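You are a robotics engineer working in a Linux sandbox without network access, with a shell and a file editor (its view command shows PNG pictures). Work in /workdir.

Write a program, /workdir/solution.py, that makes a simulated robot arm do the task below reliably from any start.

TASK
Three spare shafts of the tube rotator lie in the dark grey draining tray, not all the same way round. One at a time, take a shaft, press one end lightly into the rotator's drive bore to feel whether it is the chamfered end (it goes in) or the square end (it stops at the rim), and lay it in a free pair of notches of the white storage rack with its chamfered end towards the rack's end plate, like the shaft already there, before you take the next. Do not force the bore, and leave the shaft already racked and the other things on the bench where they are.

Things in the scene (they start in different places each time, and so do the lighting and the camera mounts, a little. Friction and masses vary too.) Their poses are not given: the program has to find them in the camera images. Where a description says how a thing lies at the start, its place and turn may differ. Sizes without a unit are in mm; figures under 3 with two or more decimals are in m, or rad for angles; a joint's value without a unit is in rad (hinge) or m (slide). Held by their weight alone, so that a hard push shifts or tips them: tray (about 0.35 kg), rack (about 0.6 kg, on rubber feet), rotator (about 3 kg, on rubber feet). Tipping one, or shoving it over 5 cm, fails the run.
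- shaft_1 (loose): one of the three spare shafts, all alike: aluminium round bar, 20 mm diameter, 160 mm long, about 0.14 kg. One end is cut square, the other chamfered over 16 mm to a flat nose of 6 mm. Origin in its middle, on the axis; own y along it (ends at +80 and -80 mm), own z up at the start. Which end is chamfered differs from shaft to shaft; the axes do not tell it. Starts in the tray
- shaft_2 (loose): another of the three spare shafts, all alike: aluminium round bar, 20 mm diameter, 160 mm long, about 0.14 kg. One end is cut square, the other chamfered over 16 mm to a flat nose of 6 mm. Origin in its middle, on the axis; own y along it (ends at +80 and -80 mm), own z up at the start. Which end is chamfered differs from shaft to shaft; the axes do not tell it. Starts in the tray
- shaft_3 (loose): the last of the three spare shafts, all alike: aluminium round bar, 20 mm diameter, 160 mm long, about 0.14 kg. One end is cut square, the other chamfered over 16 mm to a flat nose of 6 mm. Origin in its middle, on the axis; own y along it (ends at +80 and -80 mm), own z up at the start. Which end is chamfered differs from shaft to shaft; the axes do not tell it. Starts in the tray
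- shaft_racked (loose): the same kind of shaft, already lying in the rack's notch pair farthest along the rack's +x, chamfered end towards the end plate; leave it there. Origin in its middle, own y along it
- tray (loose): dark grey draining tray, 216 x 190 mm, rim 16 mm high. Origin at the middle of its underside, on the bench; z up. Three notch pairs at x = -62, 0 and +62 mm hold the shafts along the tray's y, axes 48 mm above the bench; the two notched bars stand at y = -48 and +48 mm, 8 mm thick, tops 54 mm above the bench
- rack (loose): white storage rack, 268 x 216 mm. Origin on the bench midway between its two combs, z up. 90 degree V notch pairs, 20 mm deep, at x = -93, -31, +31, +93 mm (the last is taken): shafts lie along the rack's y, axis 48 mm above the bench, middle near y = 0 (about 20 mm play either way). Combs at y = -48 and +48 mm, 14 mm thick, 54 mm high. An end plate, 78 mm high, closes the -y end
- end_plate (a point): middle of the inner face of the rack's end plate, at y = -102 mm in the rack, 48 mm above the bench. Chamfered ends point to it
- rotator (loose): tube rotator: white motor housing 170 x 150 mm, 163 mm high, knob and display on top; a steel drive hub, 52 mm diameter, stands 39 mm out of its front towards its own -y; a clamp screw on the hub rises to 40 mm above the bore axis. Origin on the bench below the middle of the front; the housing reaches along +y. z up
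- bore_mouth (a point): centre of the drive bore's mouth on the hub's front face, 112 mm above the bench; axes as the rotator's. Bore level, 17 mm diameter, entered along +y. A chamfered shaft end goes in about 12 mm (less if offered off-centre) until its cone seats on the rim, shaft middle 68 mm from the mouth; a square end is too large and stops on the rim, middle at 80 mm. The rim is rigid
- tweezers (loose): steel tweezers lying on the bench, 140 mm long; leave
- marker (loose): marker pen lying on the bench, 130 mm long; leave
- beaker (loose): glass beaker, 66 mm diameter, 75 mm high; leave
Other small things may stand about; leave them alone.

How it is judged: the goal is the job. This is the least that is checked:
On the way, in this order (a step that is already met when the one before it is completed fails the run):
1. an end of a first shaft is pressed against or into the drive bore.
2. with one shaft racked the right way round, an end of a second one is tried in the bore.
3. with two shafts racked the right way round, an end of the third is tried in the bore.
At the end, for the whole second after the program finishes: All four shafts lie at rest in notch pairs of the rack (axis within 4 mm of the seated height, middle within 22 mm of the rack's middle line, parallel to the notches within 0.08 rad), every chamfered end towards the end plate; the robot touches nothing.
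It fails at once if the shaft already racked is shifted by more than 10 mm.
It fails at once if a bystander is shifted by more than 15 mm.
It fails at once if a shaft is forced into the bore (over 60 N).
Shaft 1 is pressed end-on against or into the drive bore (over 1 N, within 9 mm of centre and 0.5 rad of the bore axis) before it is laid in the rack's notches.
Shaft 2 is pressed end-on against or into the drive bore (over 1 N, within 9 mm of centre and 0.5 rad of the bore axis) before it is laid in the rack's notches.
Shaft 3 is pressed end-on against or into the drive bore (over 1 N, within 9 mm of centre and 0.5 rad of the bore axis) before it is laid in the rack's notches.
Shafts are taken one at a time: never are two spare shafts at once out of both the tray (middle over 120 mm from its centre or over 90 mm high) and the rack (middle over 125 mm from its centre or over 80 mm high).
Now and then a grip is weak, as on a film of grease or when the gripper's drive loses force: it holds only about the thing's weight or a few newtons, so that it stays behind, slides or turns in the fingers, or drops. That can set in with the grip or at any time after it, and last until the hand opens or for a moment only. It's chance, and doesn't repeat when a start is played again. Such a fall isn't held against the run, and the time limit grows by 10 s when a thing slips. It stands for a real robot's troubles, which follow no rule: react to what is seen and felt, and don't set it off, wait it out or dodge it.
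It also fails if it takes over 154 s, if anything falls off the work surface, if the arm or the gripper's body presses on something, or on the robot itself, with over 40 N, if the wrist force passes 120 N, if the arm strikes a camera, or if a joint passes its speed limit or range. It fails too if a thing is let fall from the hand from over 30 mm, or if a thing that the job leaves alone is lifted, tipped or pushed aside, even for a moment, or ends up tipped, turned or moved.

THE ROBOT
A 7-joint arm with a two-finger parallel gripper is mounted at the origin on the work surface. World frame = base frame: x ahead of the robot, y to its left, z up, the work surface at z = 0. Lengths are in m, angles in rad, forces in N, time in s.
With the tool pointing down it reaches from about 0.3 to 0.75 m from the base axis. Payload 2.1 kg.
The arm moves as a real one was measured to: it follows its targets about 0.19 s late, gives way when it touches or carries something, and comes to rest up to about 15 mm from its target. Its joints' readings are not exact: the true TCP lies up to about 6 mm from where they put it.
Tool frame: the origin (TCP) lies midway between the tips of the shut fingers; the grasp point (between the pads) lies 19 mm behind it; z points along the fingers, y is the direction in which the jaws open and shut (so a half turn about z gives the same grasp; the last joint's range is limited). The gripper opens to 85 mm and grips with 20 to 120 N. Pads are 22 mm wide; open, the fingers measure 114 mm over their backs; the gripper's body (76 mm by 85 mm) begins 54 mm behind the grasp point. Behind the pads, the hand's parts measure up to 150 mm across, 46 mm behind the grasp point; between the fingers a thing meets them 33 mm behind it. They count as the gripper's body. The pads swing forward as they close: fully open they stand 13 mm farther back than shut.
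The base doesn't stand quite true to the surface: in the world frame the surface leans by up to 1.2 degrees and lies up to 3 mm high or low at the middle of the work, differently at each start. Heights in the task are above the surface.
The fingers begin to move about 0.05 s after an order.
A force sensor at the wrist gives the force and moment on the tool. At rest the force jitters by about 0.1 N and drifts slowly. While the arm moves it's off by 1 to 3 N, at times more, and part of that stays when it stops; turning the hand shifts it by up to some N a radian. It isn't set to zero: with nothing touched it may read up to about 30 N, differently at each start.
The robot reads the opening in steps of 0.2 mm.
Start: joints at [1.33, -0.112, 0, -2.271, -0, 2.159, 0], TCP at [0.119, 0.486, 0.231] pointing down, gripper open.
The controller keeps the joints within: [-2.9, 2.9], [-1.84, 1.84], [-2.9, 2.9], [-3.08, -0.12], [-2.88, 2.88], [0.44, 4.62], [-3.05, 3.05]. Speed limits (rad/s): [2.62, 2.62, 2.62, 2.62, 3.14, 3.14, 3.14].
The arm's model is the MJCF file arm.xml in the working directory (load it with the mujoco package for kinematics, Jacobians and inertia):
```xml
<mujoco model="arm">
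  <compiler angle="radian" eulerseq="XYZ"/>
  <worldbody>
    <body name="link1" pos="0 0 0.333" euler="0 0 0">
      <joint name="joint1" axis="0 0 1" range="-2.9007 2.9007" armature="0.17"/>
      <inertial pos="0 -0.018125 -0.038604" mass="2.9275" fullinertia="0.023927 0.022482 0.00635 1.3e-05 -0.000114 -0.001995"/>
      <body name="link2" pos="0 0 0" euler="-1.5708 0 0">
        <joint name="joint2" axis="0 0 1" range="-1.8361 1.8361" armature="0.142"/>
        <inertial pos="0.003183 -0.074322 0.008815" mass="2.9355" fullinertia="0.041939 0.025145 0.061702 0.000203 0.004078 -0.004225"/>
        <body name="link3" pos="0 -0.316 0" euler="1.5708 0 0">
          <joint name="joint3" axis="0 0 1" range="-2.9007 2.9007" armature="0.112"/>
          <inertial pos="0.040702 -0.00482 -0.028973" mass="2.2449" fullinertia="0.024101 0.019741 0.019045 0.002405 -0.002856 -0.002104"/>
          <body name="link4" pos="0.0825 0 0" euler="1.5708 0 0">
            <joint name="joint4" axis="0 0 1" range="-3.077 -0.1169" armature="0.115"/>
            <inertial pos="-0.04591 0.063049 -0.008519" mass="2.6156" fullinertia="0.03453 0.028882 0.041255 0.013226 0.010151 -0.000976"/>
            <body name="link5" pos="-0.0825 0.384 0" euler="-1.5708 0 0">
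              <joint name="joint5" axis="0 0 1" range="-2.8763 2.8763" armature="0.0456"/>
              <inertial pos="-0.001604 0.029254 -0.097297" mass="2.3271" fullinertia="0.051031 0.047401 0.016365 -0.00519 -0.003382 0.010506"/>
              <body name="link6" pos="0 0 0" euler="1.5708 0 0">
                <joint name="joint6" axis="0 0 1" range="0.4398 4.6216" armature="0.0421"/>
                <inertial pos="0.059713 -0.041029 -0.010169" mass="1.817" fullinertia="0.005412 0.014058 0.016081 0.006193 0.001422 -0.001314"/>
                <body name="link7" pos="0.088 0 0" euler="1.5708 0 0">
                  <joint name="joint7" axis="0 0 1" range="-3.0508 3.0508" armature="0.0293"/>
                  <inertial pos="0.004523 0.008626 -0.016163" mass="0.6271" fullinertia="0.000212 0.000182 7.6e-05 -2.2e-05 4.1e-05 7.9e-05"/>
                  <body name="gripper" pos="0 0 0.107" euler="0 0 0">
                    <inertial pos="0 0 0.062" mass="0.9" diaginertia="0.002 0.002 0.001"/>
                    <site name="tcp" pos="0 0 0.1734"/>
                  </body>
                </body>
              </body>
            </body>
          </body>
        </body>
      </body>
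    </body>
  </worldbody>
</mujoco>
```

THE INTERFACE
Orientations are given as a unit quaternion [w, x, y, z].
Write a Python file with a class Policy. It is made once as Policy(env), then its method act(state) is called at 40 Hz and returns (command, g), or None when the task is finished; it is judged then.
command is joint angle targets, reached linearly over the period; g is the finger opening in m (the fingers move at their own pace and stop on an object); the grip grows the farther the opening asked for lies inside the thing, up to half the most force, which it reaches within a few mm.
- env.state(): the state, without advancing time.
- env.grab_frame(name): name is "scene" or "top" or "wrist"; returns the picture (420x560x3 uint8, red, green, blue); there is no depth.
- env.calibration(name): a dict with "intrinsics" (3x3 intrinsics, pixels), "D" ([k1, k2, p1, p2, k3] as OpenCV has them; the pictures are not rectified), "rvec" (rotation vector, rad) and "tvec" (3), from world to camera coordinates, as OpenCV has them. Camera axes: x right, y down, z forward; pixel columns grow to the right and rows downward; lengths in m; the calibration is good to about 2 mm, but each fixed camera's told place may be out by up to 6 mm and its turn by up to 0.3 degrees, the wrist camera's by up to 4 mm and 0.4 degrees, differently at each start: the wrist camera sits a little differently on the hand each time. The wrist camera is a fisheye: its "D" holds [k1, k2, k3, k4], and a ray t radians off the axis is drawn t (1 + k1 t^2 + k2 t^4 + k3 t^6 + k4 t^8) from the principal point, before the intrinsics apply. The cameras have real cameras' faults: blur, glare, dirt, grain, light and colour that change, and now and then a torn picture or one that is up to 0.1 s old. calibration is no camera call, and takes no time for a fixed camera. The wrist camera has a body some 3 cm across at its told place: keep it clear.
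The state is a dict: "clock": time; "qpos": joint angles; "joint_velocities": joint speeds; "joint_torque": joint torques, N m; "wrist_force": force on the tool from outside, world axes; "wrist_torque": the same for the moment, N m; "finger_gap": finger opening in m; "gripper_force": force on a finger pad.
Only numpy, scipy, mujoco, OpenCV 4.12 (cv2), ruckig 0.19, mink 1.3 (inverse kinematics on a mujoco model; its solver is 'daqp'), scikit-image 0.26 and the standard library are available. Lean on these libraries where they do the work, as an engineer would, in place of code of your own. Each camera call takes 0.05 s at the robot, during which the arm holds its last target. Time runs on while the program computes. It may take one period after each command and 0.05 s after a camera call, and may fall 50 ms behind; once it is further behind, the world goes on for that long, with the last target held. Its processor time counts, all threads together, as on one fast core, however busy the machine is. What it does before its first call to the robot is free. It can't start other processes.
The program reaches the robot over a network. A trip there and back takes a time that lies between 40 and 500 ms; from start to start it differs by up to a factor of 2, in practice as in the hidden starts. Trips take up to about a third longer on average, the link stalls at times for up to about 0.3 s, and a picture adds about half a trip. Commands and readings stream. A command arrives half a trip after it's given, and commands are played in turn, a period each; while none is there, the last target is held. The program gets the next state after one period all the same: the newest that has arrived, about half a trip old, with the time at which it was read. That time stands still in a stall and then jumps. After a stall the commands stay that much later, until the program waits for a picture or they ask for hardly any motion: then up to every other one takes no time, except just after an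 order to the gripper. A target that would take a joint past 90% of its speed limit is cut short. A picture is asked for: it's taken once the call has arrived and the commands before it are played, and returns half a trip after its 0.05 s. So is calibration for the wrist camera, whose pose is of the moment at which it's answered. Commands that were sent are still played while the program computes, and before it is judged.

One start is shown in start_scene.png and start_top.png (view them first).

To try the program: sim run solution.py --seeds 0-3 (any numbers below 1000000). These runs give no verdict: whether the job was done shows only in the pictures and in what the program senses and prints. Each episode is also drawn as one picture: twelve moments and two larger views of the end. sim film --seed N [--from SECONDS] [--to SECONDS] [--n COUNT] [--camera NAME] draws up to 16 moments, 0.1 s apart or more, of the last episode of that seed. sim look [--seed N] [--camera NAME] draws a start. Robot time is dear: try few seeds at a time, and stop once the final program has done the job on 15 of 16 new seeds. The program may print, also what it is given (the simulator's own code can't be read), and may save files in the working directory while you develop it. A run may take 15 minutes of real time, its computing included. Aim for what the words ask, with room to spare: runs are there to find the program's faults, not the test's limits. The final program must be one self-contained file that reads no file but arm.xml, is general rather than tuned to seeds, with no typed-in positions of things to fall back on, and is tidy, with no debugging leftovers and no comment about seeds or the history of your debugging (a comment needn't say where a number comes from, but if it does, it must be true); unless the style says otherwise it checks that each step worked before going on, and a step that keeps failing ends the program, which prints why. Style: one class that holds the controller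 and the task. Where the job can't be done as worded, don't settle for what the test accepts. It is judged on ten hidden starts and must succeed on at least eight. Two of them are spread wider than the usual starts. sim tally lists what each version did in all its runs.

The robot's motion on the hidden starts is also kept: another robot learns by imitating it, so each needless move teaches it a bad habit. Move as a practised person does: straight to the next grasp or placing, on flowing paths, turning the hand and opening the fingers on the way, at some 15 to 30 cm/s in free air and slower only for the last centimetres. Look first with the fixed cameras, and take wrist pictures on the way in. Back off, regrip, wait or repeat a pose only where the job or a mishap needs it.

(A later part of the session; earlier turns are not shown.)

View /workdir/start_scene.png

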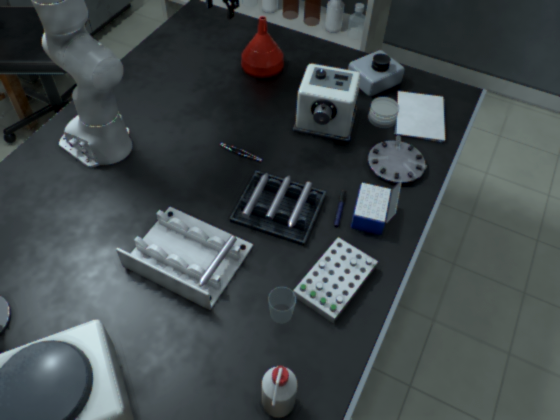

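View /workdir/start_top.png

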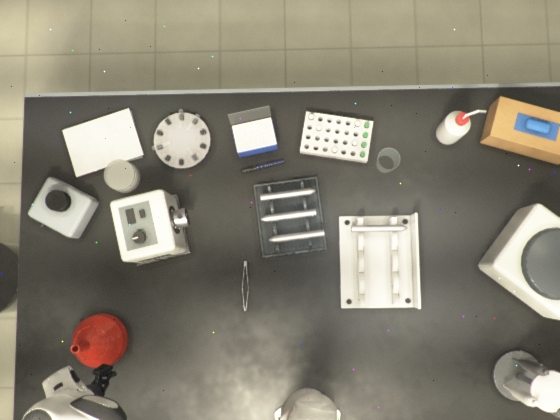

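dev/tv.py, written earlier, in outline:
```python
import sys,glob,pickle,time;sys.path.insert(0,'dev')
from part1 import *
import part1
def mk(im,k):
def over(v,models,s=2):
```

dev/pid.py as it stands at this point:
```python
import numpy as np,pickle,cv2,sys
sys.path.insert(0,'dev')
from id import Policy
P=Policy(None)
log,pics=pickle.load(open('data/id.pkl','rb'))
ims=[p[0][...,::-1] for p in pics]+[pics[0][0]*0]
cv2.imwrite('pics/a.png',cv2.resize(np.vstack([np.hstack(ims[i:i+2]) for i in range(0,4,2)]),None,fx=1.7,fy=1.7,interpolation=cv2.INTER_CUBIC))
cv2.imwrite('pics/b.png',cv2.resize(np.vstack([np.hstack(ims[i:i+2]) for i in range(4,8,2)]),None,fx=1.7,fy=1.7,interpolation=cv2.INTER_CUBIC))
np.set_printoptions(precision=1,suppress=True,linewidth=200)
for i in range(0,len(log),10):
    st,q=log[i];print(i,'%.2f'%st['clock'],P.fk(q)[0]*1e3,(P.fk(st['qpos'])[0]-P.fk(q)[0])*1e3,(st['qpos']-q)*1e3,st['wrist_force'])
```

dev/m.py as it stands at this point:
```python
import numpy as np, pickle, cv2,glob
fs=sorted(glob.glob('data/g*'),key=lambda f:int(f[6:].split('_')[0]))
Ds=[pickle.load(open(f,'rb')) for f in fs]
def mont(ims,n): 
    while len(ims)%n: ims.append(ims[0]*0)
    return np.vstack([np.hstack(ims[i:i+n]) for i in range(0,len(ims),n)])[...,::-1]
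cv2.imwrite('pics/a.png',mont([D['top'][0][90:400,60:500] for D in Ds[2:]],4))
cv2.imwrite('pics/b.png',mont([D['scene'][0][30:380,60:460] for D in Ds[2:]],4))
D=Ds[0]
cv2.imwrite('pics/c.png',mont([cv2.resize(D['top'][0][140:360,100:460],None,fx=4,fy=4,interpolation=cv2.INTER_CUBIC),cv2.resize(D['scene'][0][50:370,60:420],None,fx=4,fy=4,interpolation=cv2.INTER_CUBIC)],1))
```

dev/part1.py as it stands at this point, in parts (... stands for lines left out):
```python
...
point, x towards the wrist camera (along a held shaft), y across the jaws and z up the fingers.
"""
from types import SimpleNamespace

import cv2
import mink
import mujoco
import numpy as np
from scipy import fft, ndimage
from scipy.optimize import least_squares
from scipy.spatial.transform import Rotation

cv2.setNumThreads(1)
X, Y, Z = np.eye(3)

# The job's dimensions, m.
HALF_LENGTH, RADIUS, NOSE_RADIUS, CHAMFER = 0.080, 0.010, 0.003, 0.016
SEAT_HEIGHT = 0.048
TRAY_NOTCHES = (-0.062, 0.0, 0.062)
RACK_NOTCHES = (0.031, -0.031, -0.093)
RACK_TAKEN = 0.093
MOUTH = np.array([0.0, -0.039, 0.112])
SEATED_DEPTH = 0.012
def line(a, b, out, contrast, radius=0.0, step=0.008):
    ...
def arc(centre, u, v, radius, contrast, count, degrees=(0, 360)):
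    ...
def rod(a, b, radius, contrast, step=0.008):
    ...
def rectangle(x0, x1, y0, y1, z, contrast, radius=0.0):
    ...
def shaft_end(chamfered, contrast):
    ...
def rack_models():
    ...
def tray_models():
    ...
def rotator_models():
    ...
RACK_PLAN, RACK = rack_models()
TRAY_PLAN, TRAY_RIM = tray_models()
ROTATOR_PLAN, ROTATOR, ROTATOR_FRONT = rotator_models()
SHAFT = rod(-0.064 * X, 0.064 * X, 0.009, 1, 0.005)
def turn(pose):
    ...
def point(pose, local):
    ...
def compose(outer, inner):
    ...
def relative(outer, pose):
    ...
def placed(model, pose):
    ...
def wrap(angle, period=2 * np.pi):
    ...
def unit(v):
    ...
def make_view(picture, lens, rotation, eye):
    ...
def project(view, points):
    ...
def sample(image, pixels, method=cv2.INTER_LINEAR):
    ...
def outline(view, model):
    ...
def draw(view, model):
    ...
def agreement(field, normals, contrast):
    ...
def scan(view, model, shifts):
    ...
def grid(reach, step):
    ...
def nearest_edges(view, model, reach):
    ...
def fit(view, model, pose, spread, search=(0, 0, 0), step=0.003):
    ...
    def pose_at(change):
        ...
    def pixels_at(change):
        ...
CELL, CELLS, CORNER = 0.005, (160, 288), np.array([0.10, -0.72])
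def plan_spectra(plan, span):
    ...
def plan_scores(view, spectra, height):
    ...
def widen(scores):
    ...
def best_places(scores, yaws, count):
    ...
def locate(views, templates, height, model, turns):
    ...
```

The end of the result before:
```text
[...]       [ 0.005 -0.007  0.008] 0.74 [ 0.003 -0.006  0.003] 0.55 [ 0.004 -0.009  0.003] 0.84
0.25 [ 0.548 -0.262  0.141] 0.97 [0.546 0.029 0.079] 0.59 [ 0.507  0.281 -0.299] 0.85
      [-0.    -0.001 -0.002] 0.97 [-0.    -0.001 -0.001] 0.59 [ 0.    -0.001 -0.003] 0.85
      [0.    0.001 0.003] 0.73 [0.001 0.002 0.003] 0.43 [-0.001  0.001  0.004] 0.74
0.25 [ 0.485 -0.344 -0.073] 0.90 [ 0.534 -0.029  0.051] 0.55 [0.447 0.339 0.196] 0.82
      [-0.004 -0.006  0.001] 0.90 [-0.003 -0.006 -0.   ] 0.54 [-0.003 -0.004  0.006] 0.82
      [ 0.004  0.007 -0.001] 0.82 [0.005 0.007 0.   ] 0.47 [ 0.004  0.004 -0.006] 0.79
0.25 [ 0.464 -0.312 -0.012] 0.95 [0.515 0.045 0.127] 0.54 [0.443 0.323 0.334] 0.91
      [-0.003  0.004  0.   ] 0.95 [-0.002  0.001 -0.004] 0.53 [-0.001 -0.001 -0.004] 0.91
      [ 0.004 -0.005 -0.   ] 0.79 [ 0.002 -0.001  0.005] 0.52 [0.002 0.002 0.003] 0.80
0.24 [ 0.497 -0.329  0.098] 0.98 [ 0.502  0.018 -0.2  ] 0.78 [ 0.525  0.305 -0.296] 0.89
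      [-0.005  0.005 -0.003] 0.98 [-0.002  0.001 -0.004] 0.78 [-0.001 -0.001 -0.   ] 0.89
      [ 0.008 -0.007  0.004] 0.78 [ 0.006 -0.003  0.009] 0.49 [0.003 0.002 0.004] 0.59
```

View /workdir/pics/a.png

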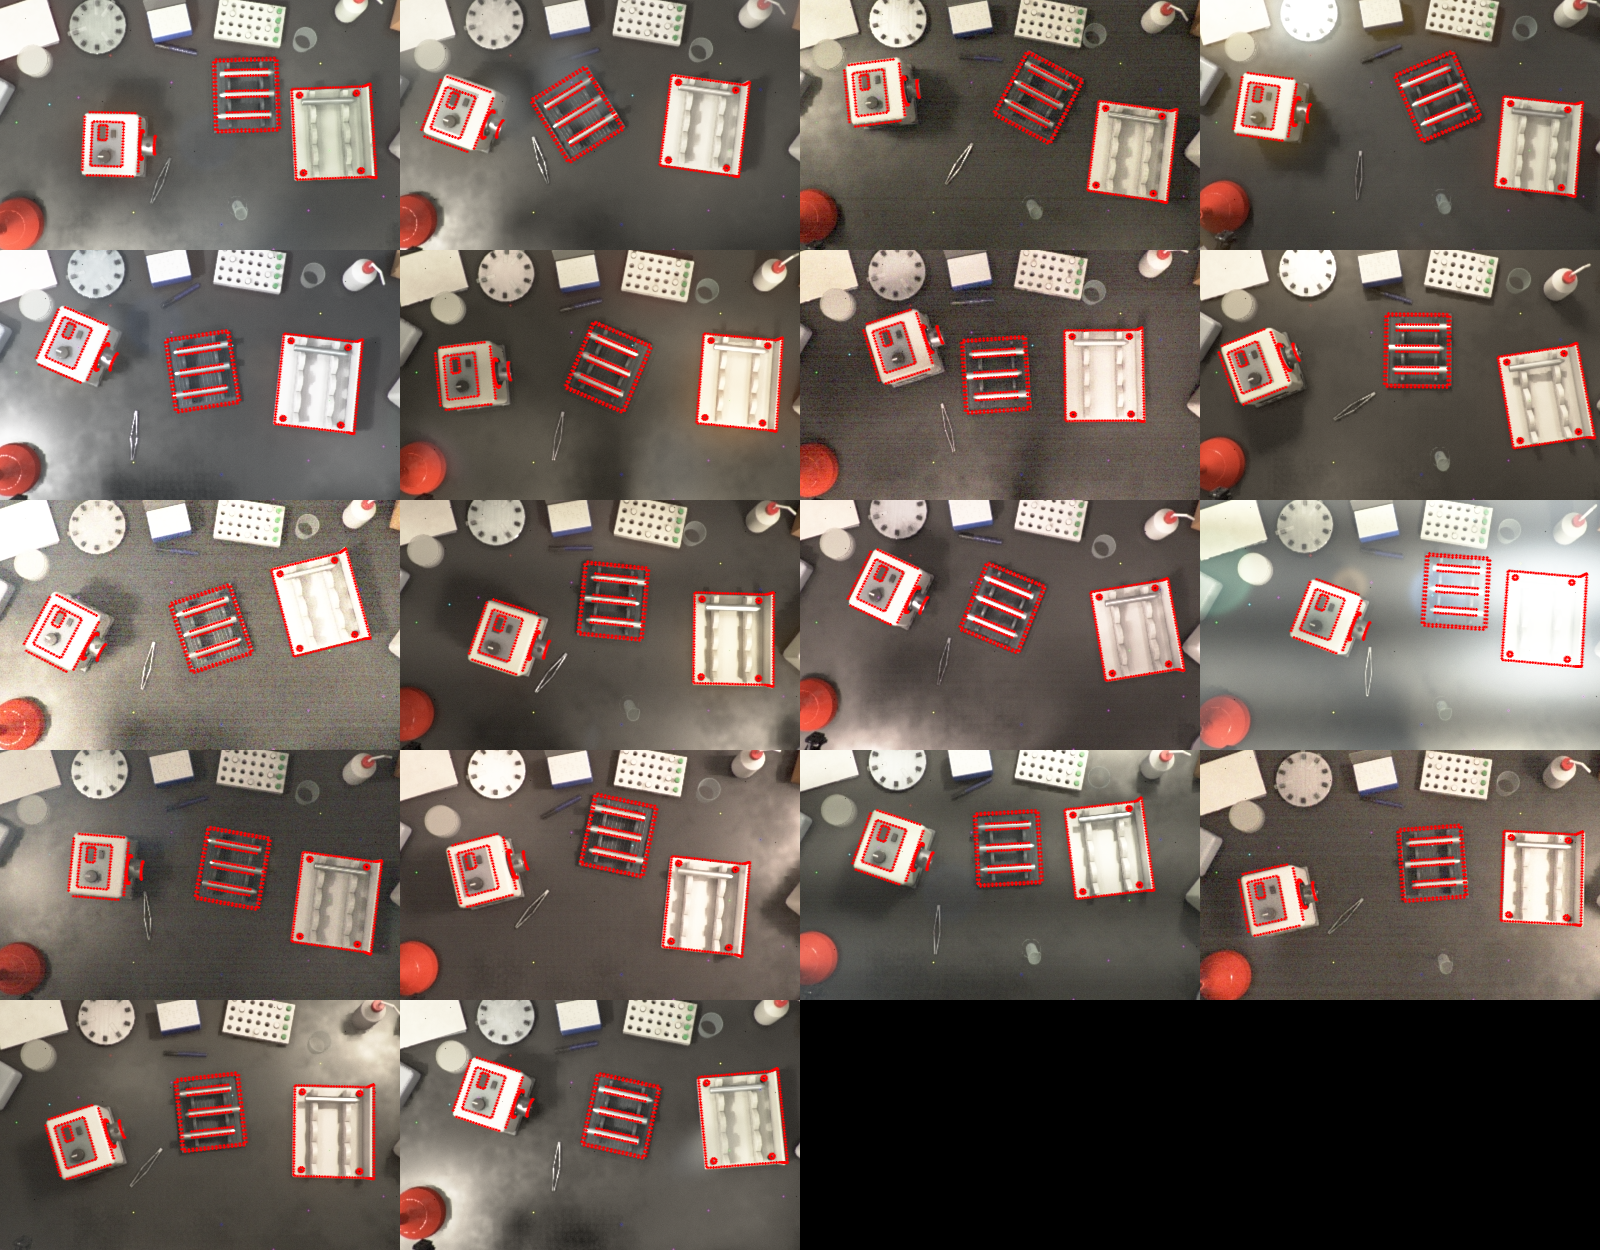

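```bash
cd /workdir; sed -i 's/^from scipy.optimize import least_squares$//; s/^import numpy as np$/import numpy as np\nfrom ruckig import InputParameter, Ruckig, Trajectory/' dev/part1.py; sed -i '/^from scipy import fft/{n;d}' dev/part1.py
cat > dev/part2.py <<'E'


def read_end(view, shaft, reach):
    """Slide a shaft's pose along its axis to where its front end is seen; is that end chamfered?"""
    shifts = grid((reach, 0, 0), 0.0005) @ turn(shaft).T
    scores = np.array([scan(view, placed(shaft_end(chamfered, 1), shaft), shifts) for chamfered in (False, True)])
    chamfered, best = np.unravel_index(np.argmax(scores), scores.shape)
    return shaft + np.r_[shifts[best], 0, 0, 0], bool(chamfered), scores.max(axis=1)


# ---------------------------------------------------------------------------------------------
# Paths: arrays of pose increments, one row per control period.

PERIOD = 0.025
TRAVEL, NEAR, CREEP, TURN_RATE = 0.28, 0.16, 0.035, 1.7


def stroke(change, speed=TRAVEL, seconds=0.0):
    """A straight, jerk-limited move from rest to rest that takes at least `seconds`."""
    change = np.r_[change, np.zeros(6 - len(change))]
    distance, angle = max(np.linalg.norm(change[:3]), 1e-4), max(np.linalg.norm(change[3:]), 1e-4)
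    limits = np.minimum(np.array([speed, 0.9, 5.0]) / distance, np.array([TURN_RATE, 4.5, 25.0]) / angle)
    request, profile = InputParameter(1), Trajectory(1)
    request.target_position = [1.0]
    request.max_velocity, request.max_acceleration, request.max_jerk = ([limit] for limit in limits)
    Ruckig(1).calculate(request, profile)
    times = np.linspace(0, profile.duration, int(np.ceil(max(profile.duration, seconds, 0.2) / PERIOD)) + 1)
    return np.outer(np.diff([profile.at_time(t)[0][0] for t in times]), change)


def blend(first, second, overlap):
    """Two paths in a row, the second setting off `overlap` seconds before the first has ended."""
    start = max(len(first) - round(overlap / PERIOD), 0)
    path = np.zeros((max(len(first), start + len(second)), 6))
    path[:len(first)] += first
    path[start:start + len(second)] += second
    return path


def approach(change, last):
    """A brisk move whose `last` stretch is crept."""
    return blend(stroke(change - np.r_[last, 0, 0, 0], NEAR), stroke(last, CREEP), 0.25)


# ---------------------------------------------------------------------------------------------

# The arm's servo, identified from logged torques: gains per joint and at the flange, and the
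# torque each joint needs to slide forwards and backwards.
JOINT_STIFFNESS = np.diag([40.0, 30, 50, 25, 35, 25, 10])
JOINT_DAMPING = np.diag([4.0, 6, 5, 5, 3, 2, 1])
FLANGE_STIFFNESS, FLANGE_DAMPING = np.repeat([400.0, 15.0], 3), np.repeat([37.0, 2.0], 3)
SLIDE_FORWARD = np.array([0.82, 0.12, 0.70, 1.32, 1.25, 0.82, 0.40])
SLIDE_BACK = np.array([-0.72, -2.00, -0.46, -0.57, -1.12, -0.45, -0.40])

HAND_TO_TOOL = np.diag([-1.0, 1.0, -1.0])
FINGERTIP = 0.019
HAND_HULL = np.array([(x, s * y, z) for s in (1, -1) for x, y, z in
                      ((0.016, 0.036, -0.022), (0.024, 0.080, 0.046), (0.040, 0.060, 0.100), (-0.100, 0.100, 0.050))])
OPEN, SHUT = 0.046, 0.008
WEIGHT = 1.4
LOOK_HEIGHT = 0.075
STANDOFF = 0.060


class Policy:
    """The task runs as one generator that yields a command every control period."""

    def __init__(self, env):
        self.env = env
        self.model = mujoco.MjModel.from_xml_path("arm.xml")
        self.data = mujoco.MjData(self.model)
        self.reference = mink.Configuration(self.model)
        self.reach = mink.FrameTask("tcp", "site", position_cost=1.0, orientation_cost=0.3)
        self.elbow = mink.PostureTask(self.model, cost=0.05 * np.eye(7)[2], gain=0.02)
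        self.elbow.set_target(np.zeros(7))
        self.limits = [mink.ConfigurationLimit(self.model, min_distance_from_limits=0.08)]
        self.templates = {"rack": plan_spectra(RACK_PLAN, np.pi), "tray": plan_spectra(TRAY_PLAN, np.pi),
                          "rotator": plan_spectra(ROTATOR_PLAN, 2 * np.pi)}
        self.opening = OPEN
        self.sliding = np.zeros(7)
        self.push = np.zeros(3)     # force the hand is to exert, the held shaft's weight included
        self.held = None            # the held shaft's pose in the hand
        self.jaw_centre = 0.0       # where across the hand the wrist camera sees held shafts
        self.task = self.run()

    def act(self, state):
        self.state = state
        try:
            return next(self.task, None)
        except RuntimeError as reason:
            print(f"Giving up: {reason}")
            return None

    # ----- the arm -----

    def kinematics(self, q):
        self.data.qpos[:] = q
        mujoco.mj_fwdPosition(self.model, self.data)

    def hand(self, q=None):
        """The hand's pose, as read by default; its heading is counted without wrapping."""
        q = self.state["qpos"] if q is None else q
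        self.kinematics(q)
        axes = self.data.site_xmat[0].reshape(3, 3) @ HAND_TO_TOOL
        angles = Rotation.from_matrix(axes).as_euler("ZYX")
        rough = q[0] + q[2] - q[6] + np.pi
        angles[0] = rough + wrap(angles[0] - rough)
        return np.r_[self.data.site_xpos[0] + FINGERTIP * axes[:, 2], angles]

    def servo_gains(self, q):
        self.kinematics(q)
        flange = np.zeros((6, 7))
        mujoco.mj_jacBody(self.model, self.data, flange[:3], flange[3:], self.model.body("gripper").id)
        return (JOINT_STIFFNESS + flange.T * FLANGE_STIFFNESS @ flange,
                JOINT_DAMPING + flange.T * FLANGE_DAMPING @ flange)

    def command(self, q, velocity=np.zeros(7), acceleration=np.zeros(7)):
        """The target at which the servo gives just the torque that this motion and the push need."""
        stiffness, damping = self.servo_gains(q)
        inertial, tip = np.zeros(7), np.zeros((3, 7))
        mujoco.mj_mulM(self.model, self.data, inertial, acceleration)
        mujoco.mj_jacSite(self.model, self.data, tip, None, 0)
        self.sliding += 0.6 * (np.tanh(velocity / 0.003) - self.sliding)
        friction = (SLIDE_FORWARD * (1 + self.sliding) + SLIDE_BACK * (1 - self.sliding)) / 2
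        torque = inertial + damping @ velocity + friction + tip.T @ self.push
        low, high = self.model.jnt_range.T
        return np.clip(q + np.linalg.solve(stiffness, torque), low + 0.02, high - 0.02), self.opening

    def solve(self, pose):
        axes = turn(pose)
        self.reach.set_target(mink.SE3.from_rotation_and_translation(
            mink.SO3.from_matrix(axes @ HAND_TO_TOOL), pose[:3] - FINGERTIP * axes[:, 2]))
        velocity = mink.solve_ik(self.reference, [self.reach, self.elbow], PERIOD, "daqp", 1e-8, limits=self.limits)
        self.reference.integrate_inplace(velocity, PERIOD)
        return self.reference.q

    def follow(self, path, until=lambda: False, push=None):
        """Play a path, easing to a stop once `until` holds; the push goes over to `push` near its end."""
        poses = self.pose + np.vstack([np.zeros(6), np.cumsum(path, axis=0)])
        first_push, last_push = self.push, self.push if push is None else push
        before = now = self.reference.q
        phase, rate = 0.0, 1.0
        while phase < len(path) and rate > 0:
            if rate < 1 or until():
                rate -= 1 / 12
            phase = min(phase + max(rate, 0), len(path))
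            index = min(int(phase), len(path) - 1)
            self.pose = poses[index] + (phase - index) * path[index]
            self.push = last_push + (first_push - last_push) * min((len(path) - phase) / min(len(path), 12), 1)
            after = self.solve(self.pose)
            yield self.command(now, (after - before) / (2 * PERIOD), (after - 2 * now + before) / PERIOD ** 2)
            before, now = now, after

    def pause(self, seconds):
        for _ in range(round(seconds / PERIOD)):
            yield self.command(self.reference.q)

    def settle(self):
        """Wait until the readings show the outcome of the commands given so far."""
        yield from self.pause(self.round_trip + 0.1)
        clock, still = self.state["clock"], 0
        for _ in range(round(1.0 / PERIOD)):
            still += self.state["clock"] > clock
            if np.abs(self.state["joint_velocities"]).max() > 0.012:
                still = 0
            if still >= 4:
                return
            clock = self.state["clock"]
            yield self.command(self.reference.q)

    def rebase(self):
        """Plan on from where the resting arm really is."""
        self.reference.update(self.state["qpos"])
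        self.pose = self.hand()

    def travel(self, goal, height, until=lambda: False, sink=0.3):
        """Up to `height`, across and down to the goal, in one arc."""
        rise = max(height, goal[2]) - self.pose[2]
        across = (goal - self.pose) * [1, 1, 0, 1, 1, 1]
        path = blend(stroke(rise * Z), stroke(across), 0.3 if rise > 0.02 else np.inf)
        yield from self.follow(blend(path, stroke(min(goal[2] - height, 0) * Z), sink), until)

    def force(self):
        return self.level @ self.state["wrist_force"]

    # ----- the cameras -----

    def level_frame(self, target):
        """Find which way is up from the torques that hold the resting arm, and stand the model so."""
        q = self.state["qpos"]
        holding = self.state["joint_torque"] - self.servo_gains(q)[0] @ (target - q)
        centre = np.zeros((3, 7))
        mujoco.mj_jacSubtreeCom(self.model, self.data, centre, 1)
        up = unit(np.linalg.lstsq(centre.T, holding, rcond=None)[0])
        lean = Rotation.align_vectors(Z, up)[0] if up[2] > np.cos(0.03) else Rotation.identity()
        self.level = lean.as_matrix()
        self.model.body_pos[1] = self.levelled(self.model.body_pos[1])
        self.model.body_quat[1] = lean.as_quat(scalar_first=True)

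    def levelled(self, position):
        mid_reach = 0.5 * X
        return mid_reach + self.level @ (position - mid_reach)

    def placement(self, calibration):
        rotation = cv2.Rodrigues(np.asarray(calibration["rvec"], float))[0].T
        return self.level @ rotation, self.levelled(-rotation @ calibration["tvec"])

    def mount_wrist_camera(self):
        """Note the wrist camera's place on the hand, and the part of its picture that shows the bench."""
        self.lens = self.env.calibration("wrist")
        hand, (rotation, eye) = self.hand(), self.placement(self.lens)
        self.mount = turn(hand).T @ rotation, turn(hand).T @ (eye - hand[:3])
        view = make_view(np.zeros((420, 560, 3), np.uint8), self.lens, *self.mount)
        self.wrist_clear = np.zeros_like(view.clear)
        cv2.ellipse(self.wrist_clear, (view.K[:2, 2], 2 * 1.25 * np.diag(view.K)[:2], 0), 1, -1)
        cv2.fillConvexPoly(self.wrist_clear, cv2.convexHull(project(view, HAND_HULL).astype(np.int32)), 0)
        self.wrist_clear[:4] = 0

    def fixed_view(self, name):
        calibration = self.env.calibration(name)
        return make_view(self.env.grab_frame(name), calibration, *self.placement(calibration))

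    def wrist_view(self):
        """Take a wrist picture with the arm at rest."""
        yield from self.pause(0.2)
        picture = self.env.grab_frame("wrist")
        self.state = self.env.state()
        self.rebase()
        view = make_view(picture, self.lens, turn(self.pose) @ self.mount[0], point(self.pose, self.mount[1]))
        view.clear = self.wrist_clear
        return view

    def survey(self):
        target = self.state["qpos"].copy()
        yield target, self.opening
        self.env.grab_frame("top")
        self.state = self.env.state()
        self.level_frame(target)
        views = [self.fixed_view(name) for name in ("top", "scene")]
        clock = self.env.state()["clock"]
        self.mount_wrist_camera()
        self.round_trip = 0.6
        self.rack, a = locate(views, self.templates["rack"], 0.012, RACK, (0, np.pi))
        self.tray, b = locate(views, self.templates["tray"], SEAT_HEIGHT, np.vstack([TRAY_PLAN, TRAY_RIM]), (0,))
        self.rotator, c = locate(views, self.templates["rotator"], 0.163, ROTATOR, np.arange(4) * np.pi / 2)
        self.rotator[3], self.rack[3] = wrap(self.rotator[3]), wrap(self.rack[3])
        self.tray[3] = self.rotator[3] + wrap(self.tray[3] - self.rotator[3], np.pi)
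        self.rebase()
        print('survey', self.rack, self.tray, self.rotator, a, b, c)

    # ----- the task -----

    def seat(self, holder, x, flipped=False):
        """Pose of a shaft in a notch pair, its front end towards the holder's +y unless flipped."""
        return np.r_[point(holder, np.array([x, 0, SEAT_HEIGHT])), holder[3] + np.pi / 2 + np.pi * flipped, 0, 0]

    def hand_for(self, shaft):
        """The hand pose that brings the held shaft to a pose."""
        hand = compose(shaft, relative(self.held, np.zeros(6)))
        hand[3] = shaft[3] + wrap(hand[3] - shaft[3])
        return hand

    def run(self):
        yield from self.survey()
        left = list(TRAY_NOTCHES)
        for notch, slot in zip(TRAY_NOTCHES, RACK_NOTCHES):
            first = notch == TRAY_NOTCHES[0]
            yield from self.travel(self.seat(self.tray, notch) + np.r_[LOOK_HEIGHT * Z, 0, 0, 0],
                                   self.pose[2] if first else 0.115, sink=1.0 if first else 0.3)
            view = yield from self.wrist_view()
            model = np.vstack([TRAY_RIM] + [rod((x, -0.06, SEAT_HEIGHT), (x, 0.06, SEAT_HEIGHT), 0.009, 1, 0.005) for x in left])
            self.tray, quality = fit(view, model, self.tray, (0.01, 0.01, 0.006, 0.03, 0.004, 0.004), (0.015, 0.018, 0.009))
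            shaft, seen, s = read_end(view, self.seat(self.tray, notch), 0.022)
            print('tray', self.tray, quality, seen, s)
            left.remove(notch)
            self.held = np.array([0, self.jaw_centre, 0, 0, 0, 0])
            goal = self.hand_for(shaft)
            yield from self.follow(approach(goal - self.pose, -0.008 * Z))
            self.opening = SHUT
            yield from self.settle()
            print('grasp', (self.hand() - goal) * 1e3, self.state['finger_gap'], self.state['gripper_force'])
            self.held = relative(self.hand(), shaft) * [1, 0, 1, 0, 1, 0] + self.held
            self.push = WEIGHT * Z

            def bore(depth):
                return np.r_[point(self.rotator, MOUTH + (depth - HALF_LENGTH) * Y), self.rotator[3] + np.pi / 2, 0, 0]
            yield from self.travel(self.hand_for(bore(-STANDOFF)), 0.112)
            view = yield from self.wrist_view()
            self.rotator, quality = fit(view, ROTATOR_FRONT, self.rotator, (0.01, 0.01, 0.006, 0.03, 0.004, 0.004), (0.018, 0.018, 0.009))
            shaft, q2 = fit(view, rod(0.015 * X, 0.06 * X, RADIUS, 1, 0.002), compose(self.pose, self.held), (0.004, 0.004, 0, 0.005, 0, 0), (0, 0.006, 0), 0.001)
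            shaft, seen, s = read_end(view, shaft, 0.01)
            print('held', self.held * 1e3, relative(self.pose, shaft) * 1e3, q2, seen, s)
            self.held = relative(self.pose, shaft)
            self.jaw_centre = self.held[1]
            print('rotator', self.rotator, quality)
            axis, rest = turn(self.rotator) @ Y, self.force()
            yield from self.follow(approach(self.hand_for(bore(SEATED_DEPTH)) - self.pose, 0.02 * axis), push=WEIGHT * Z + 4 * axis)
            yield from self.settle()
            tip = turn(self.rotator).T @ (point(compose(self.hand(), self.held), HALF_LENGTH * X) - point(self.rotator, MOUTH))
            print('PROBE', seen, tip * 1e3, turn(self.rotator).T @ (self.force() - rest))
            chamfered = tip[1] > 0.006
            self.push = WEIGHT * Z
            goal = self.hand_for(self.seat(self.rack, slot, chamfered)) + np.r_[0.064 * Z, 0, 0, 0]
            back = -0.045 * axis
            yield from self.follow(blend(stroke(back, NEAR), stroke(goal - self.pose - np.r_[back, 0, 0, 0]), 0.2))
            view = yield from self.wrist_view()
            self.rack, quality = fit(view, RACK, self.rack, (0.01, 0.01, 0.006, 0.03, 0.004, 0.004), (0.018, 0.018, 0.009))
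            print('rack', self.rack, quality)
            rest = self.force()
            goal = self.hand_for(self.seat(self.rack, slot, chamfered))
            yield from self.follow(approach(goal - self.pose - np.r_[0.002 * Z, 0, 0, 0], -0.012 * Z), push=-2.5 * Z)
            yield from self.settle()
            print('PLACE', (self.hand() - goal) * 1e3, self.force() - rest)
            self.opening, self.push, self.held = OPEN, np.zeros(3), None
            yield from self.pause(0.3)
        yield from self.follow(stroke(0.08 * Z))
        yield from self.wrist_view()
E
cat > dev/rec.py <<'E'


_Base = Policy
import pickle, os, time
np.set_printoptions(precision=3, suppress=True, linewidth=200)
class _Env:
    def __init__(s, env, P): s.e, s.P = env, P
    def state(s): return s.e.state()
    def calibration(s, n): return s.e.calibration(n)
    def grab_frame(s, n):
        s.last = s.e.grab_frame(n); return s.last
class Policy(_Base):
    def __init__(s, env):
        s.log, s.pics = [], []
        super().__init__(_Env(env, s))
    def snap(s, v, kind):
        d = {k: np.copy(getattr(s, k)) for k in ('tray', 'rack', 'rotator', 'pose') if hasattr(s, k)}
        s.pics.append(dict(d, kind=kind, im=s.env.last, lens={'intrinsics': v.K, 'D': v.D}, rotation=v.rotation, eye=v.eye, clear=v.clear,
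                           held=None if s.held is None else s.held.copy(), st=s.state, i=len(s.log)))
    def wrist_view(s):
        v = yield from super().wrist_view(); s.snap(v, 'wrist'); return v
    def fixed_view(s, n):
        v = super().fixed_view(n); s.snap(v, n); return v
    def act(s, st):
        t = time.process_time()
        try: r = super().act(st)
        except Exception:
            import traceback; print(traceback.format_exc()); r = None
        if r is None:
            tag = '%.0f_%.0f' % tuple(1e3 * s.pics[0]['eye'][:2])
            print('tag', tag)
            pickle.dump(dict(log=s.log, pics=s.pics, level=s.level), open('/workdir/data/r_%s.pkl' % tag, 'wb'))
        else: s.log.append((st, r, s.reference.q.copy(), time.process_time() - t, s.push.copy()))
        return r
E
cat > dev/build.sh <<'E'
cat dev/part1.py dev/part2.py > solution.py; cat solution.py dev/rec.py > dev/run.py
E
sh dev/build.sh; cat > dev/tw.py <<'E'
from tv import *
log,pics=pickle.load(open('data/id.pkl','rb'))
tray=np.array([.576,-.072,0,.007,0,0]);rack=np.array([.459,-.318,0,.018,0,0]);rot=np.array([.434,.228,0,-.045,0,0]);ims=[]
for i,m,p in[(0,np.vstack([TRAY_RIM,TRAY_PLAN]),tray),(1,np.vstack([TRAY_RIM,TRAY_PLAN]),tray),(2,ROTATOR_FRONT,rot),(3,ROTATOR_FRONT,rot),(4,ROTATOR_FRONT,rot),(5,RACK,rack),(6,RACK,rack)]:
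    v=mk(pics[i][0],pics[i][2]);v.clear[240:]=0;t=time.process_time();r,q=fit(v,m,p,(.01,.01,.006,.03,.02,.02),(.018,.018,.009));print(r*1e3,q,time.process_time()-t);ims.append(over(v,[placed(m,r)],3)[:800,400:1300])
cv2.imwrite('pics/a.png',mont([ims[i] for i in(1,2,3,4,5,6)],2))
E
python dev/tw.py
```

View /workdir/pics/a.png

```text
[576.079 -88.748   2.676  -1.397 -36.503  -1.035] 0.44135577861344816 0.03954883999999992
[576.144 -87.047   1.798   0.247 -26.376   2.298] 0.3979301881698572 0.027921189999999818
[436.953 216.109   0.1   -36.465  -5.605   6.649] 0.661266828714881 0.02402098999999991
[436.181 217.333   2.575 -54.153   0.615   3.31 ] 0.5538951161644433 0.03137382
[437.579 215.287   2.147 -39.894 -20.785 -12.89 ] 0.5497927391534101 0.031971709999999876
[ 456.086 -333.464    1.927    6.683    3.222   -7.459] 0.8132534860356764 0.01804304000000001
[ 464.703 -328.504    4.196    8.28     6.046   -4.117] 0.7006218961187328 0.019809619999999972
```

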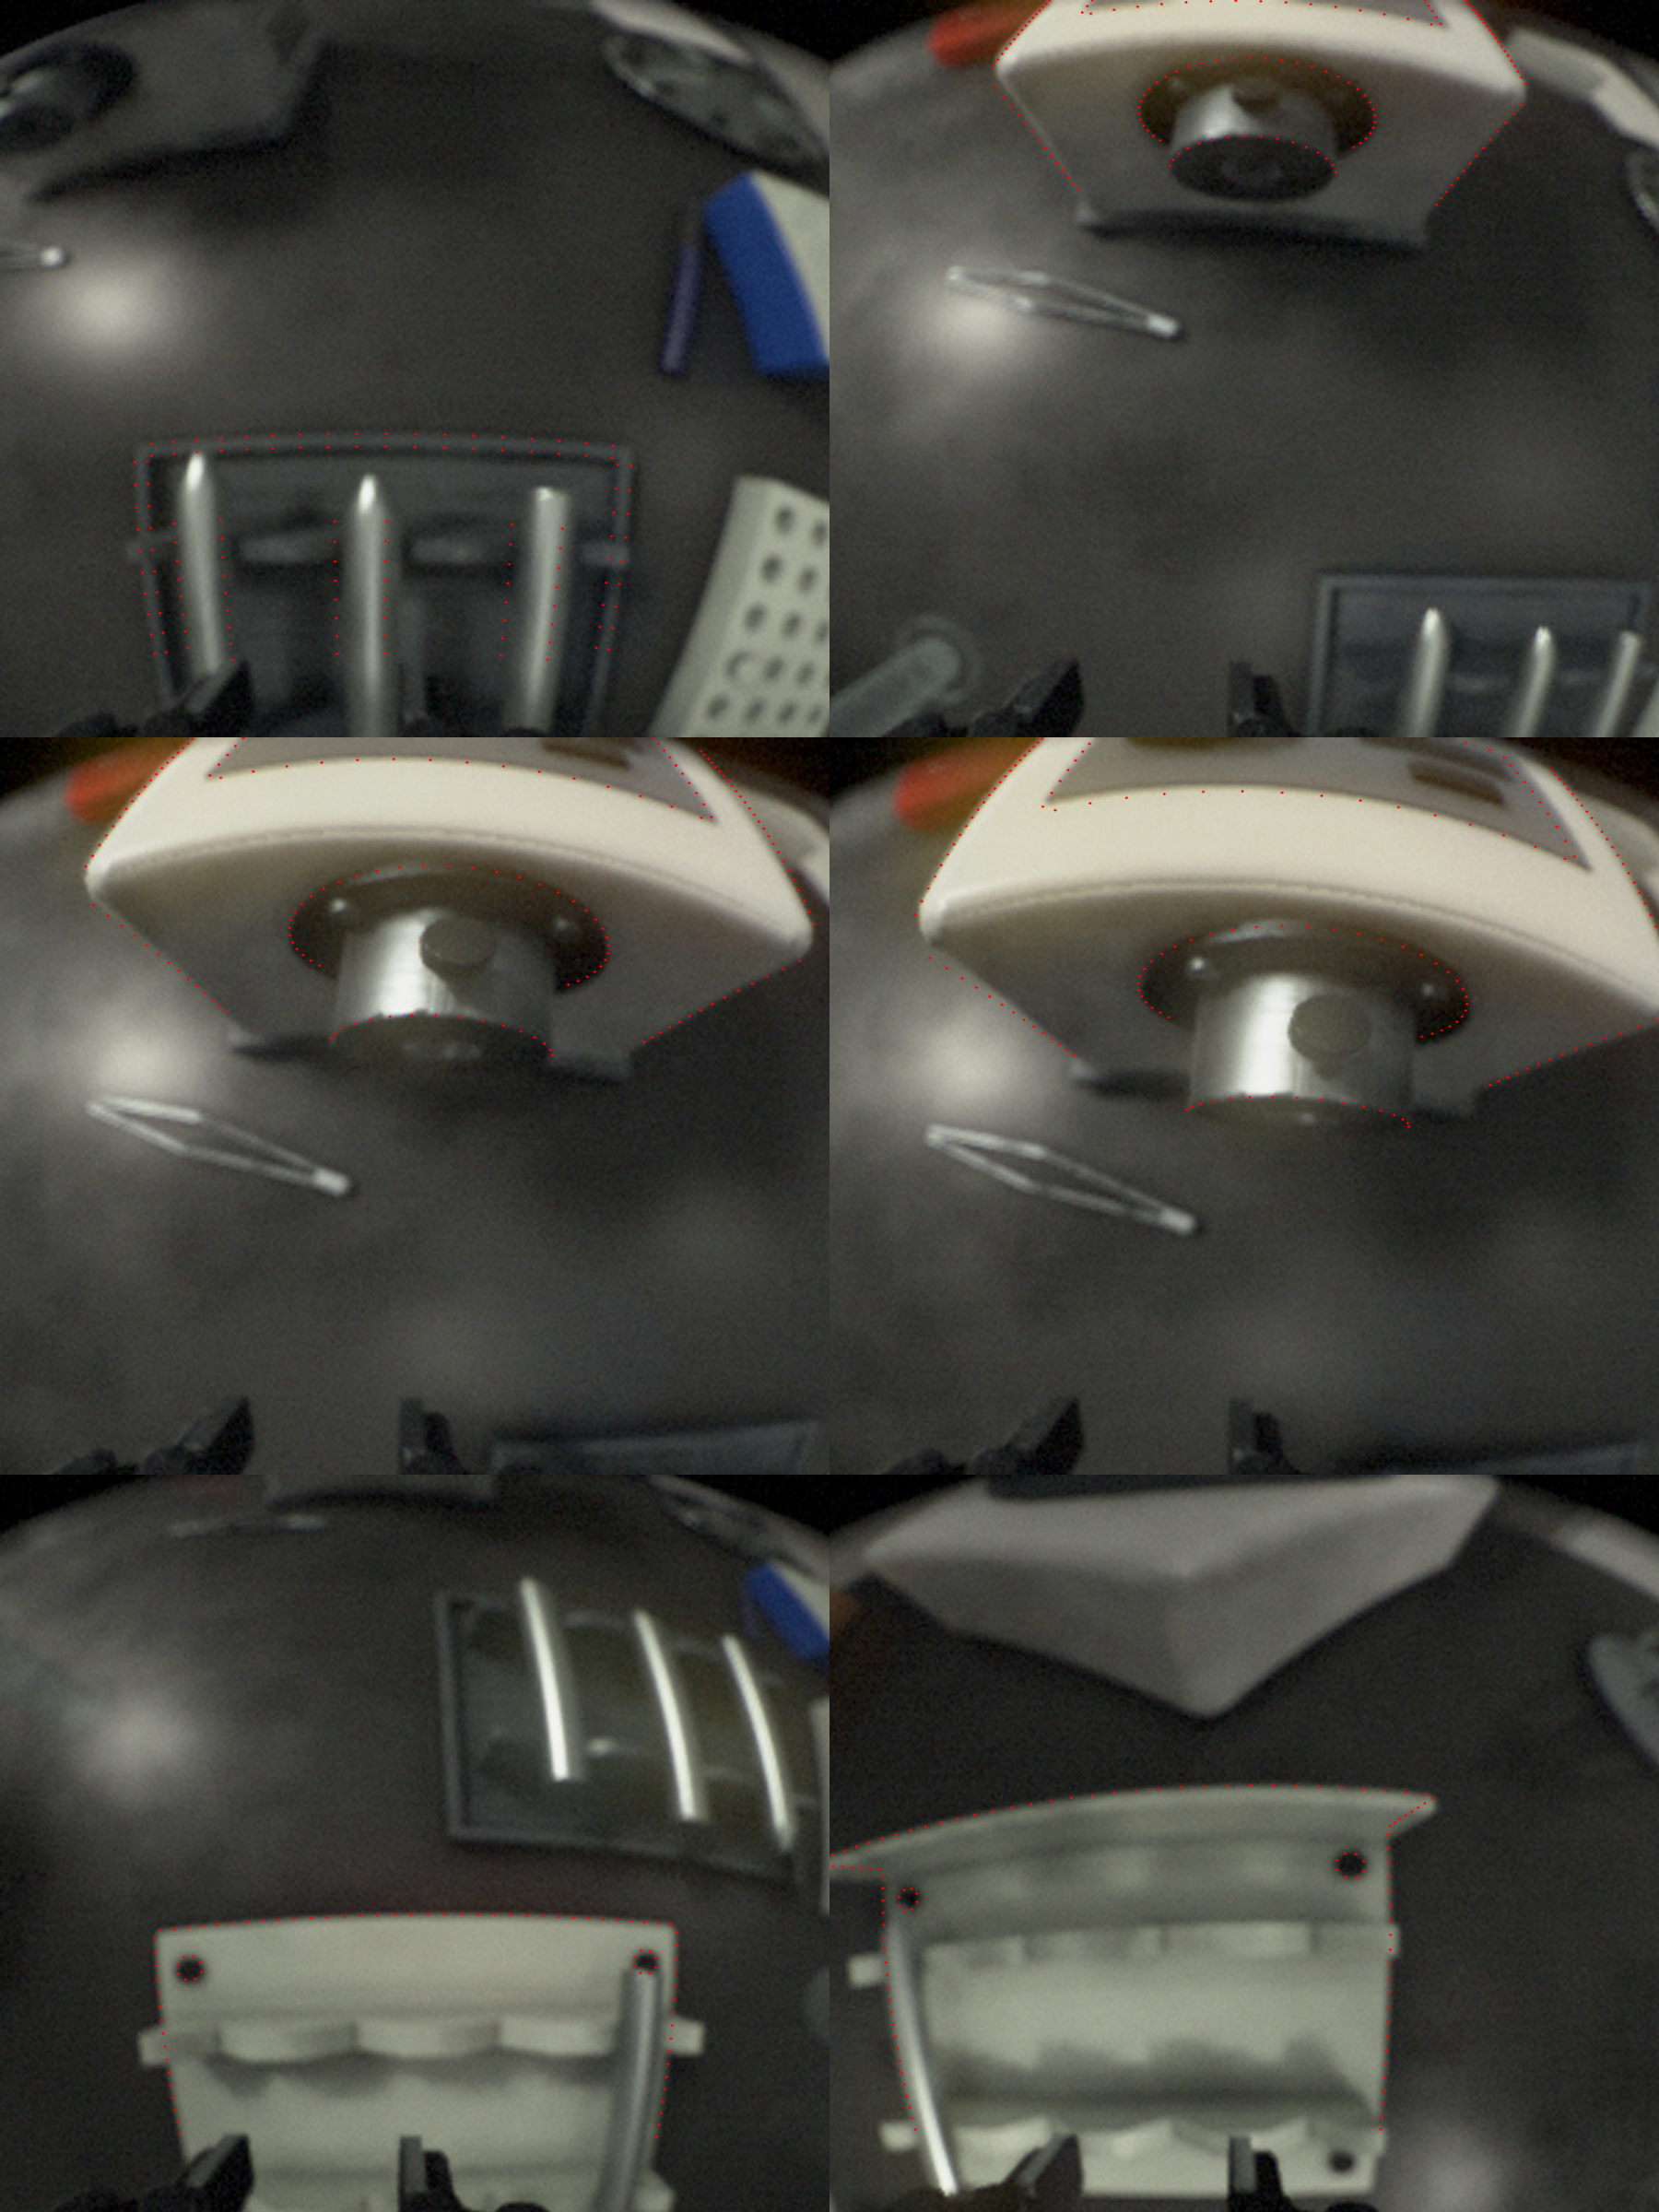

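```bash
cd /workdir; sed -i 's/(0.015, 0.018, 0.009)/(0.021, 0.021, 0.009)/; s/(0.018, 0.018, 0.009)/(0.021, 0.021, 0.009)/' dev/part2.py; sh dev/build.sh; time sim run dev/run.py --seeds 1-2
```

```text
seed 1: ran (4.99 s, 0.25 s of it while the program computed)
  peaks (forces smoothed over 0.04 s; joint_speed as a share of its limit): {'wrist_N': 0.08, 'joint_speed': 0.0}
  printed:
    survey [ 0.459 -0.318  0.     0.017  0.     0.   ] [ 0.576 -0.072  0.     0.008  0.     0.   ] [ 0.432  0.227  0.    -0.041  0.     0.   ] 0.9884542375536888 0.7636310378303116 0.8375166812010044
    Traceback (most recent call last):
      File "/workdir/dev/run.py", line 660, in act
        try: r = super().act(st)
                 ~~~~~~~~~~~^^^^
      File "/workdir/dev/run.py", line 406, in act
        return next(self.task, None)
      File "/workdir/dev/run.py", line 585, in run
        yield from self.travel(self.seat(self.tray, notch) + np.r_[LOOK_HEIGHT * Z, 0, 0, 0],
      File "/workdir/dev/run.py", line 497, in travel
        path = blend(stroke(rise * Z), stroke(across), 0.3 if rise > 0.02 else np.inf)
      File "/workdir/dev/run.py", line 350, in blend
        start = max(len(first) - round(overlap / PERIOD), 0)
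                                 ~~~~~^^^^^^^^^^^^^^^^^^
    OverflowError: cannot convert float infinity to integer
    
    tag 392_20
seed 2: ran (4.78 s, 0.26 s of it while the program computed)
  peaks (forces smoothed over 0.04 s; joint_speed as a share of its limit): {'wrist_N': 0.07, 'joint_speed': 0.0}
  printed:
    survey [ 0.425 -0.335  0.    -0.127  0.     0.   ] [ 0.58  -0.064  0.    -0.478  0.     0.   ] [0.581 0.313 0.    0.145 0.    0.   ] 0.9746670925205643 0.6590355937458974 0.8137544726109505
    Traceback (most recent call last):
      File "/workdir/dev/run.py", line 660, in act
        try: r = super().act(st)
                 ~~~~~~~~~~~^^^^
      File "/workdir/dev/run.py", line 406, in act
        return next(self.task, None)
      File "/workdir/dev/run.py", line 585, in run
        yield from self.travel(self.seat(self.tray, notch) + np.r_[LOOK_HEIGHT * Z, 0, 0, 0],
      File "/workdir/dev/run.py", line 497, in travel
        path = blend(stroke(rise * Z), stroke(across), 0.3 if rise > 0.02 else np.inf)
      File "/workdir/dev/run.py", line 350, in blend
        start = max(len(first) - round(overlap / PERIOD), 0)
                                 ~~~~~^^^^^^^^^^^^^^^^^^
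    OverflowError: cannot convert float infinity to integer
    
    tag 404_37
seed 1 drawn, picture: /workdir/pics/film_25_1.png
seed 2 drawn, picture: /workdir/pics/film_25_2.png
2 run

real	0m11.350s
user	0m0.036s
sys	0m0.001s
```

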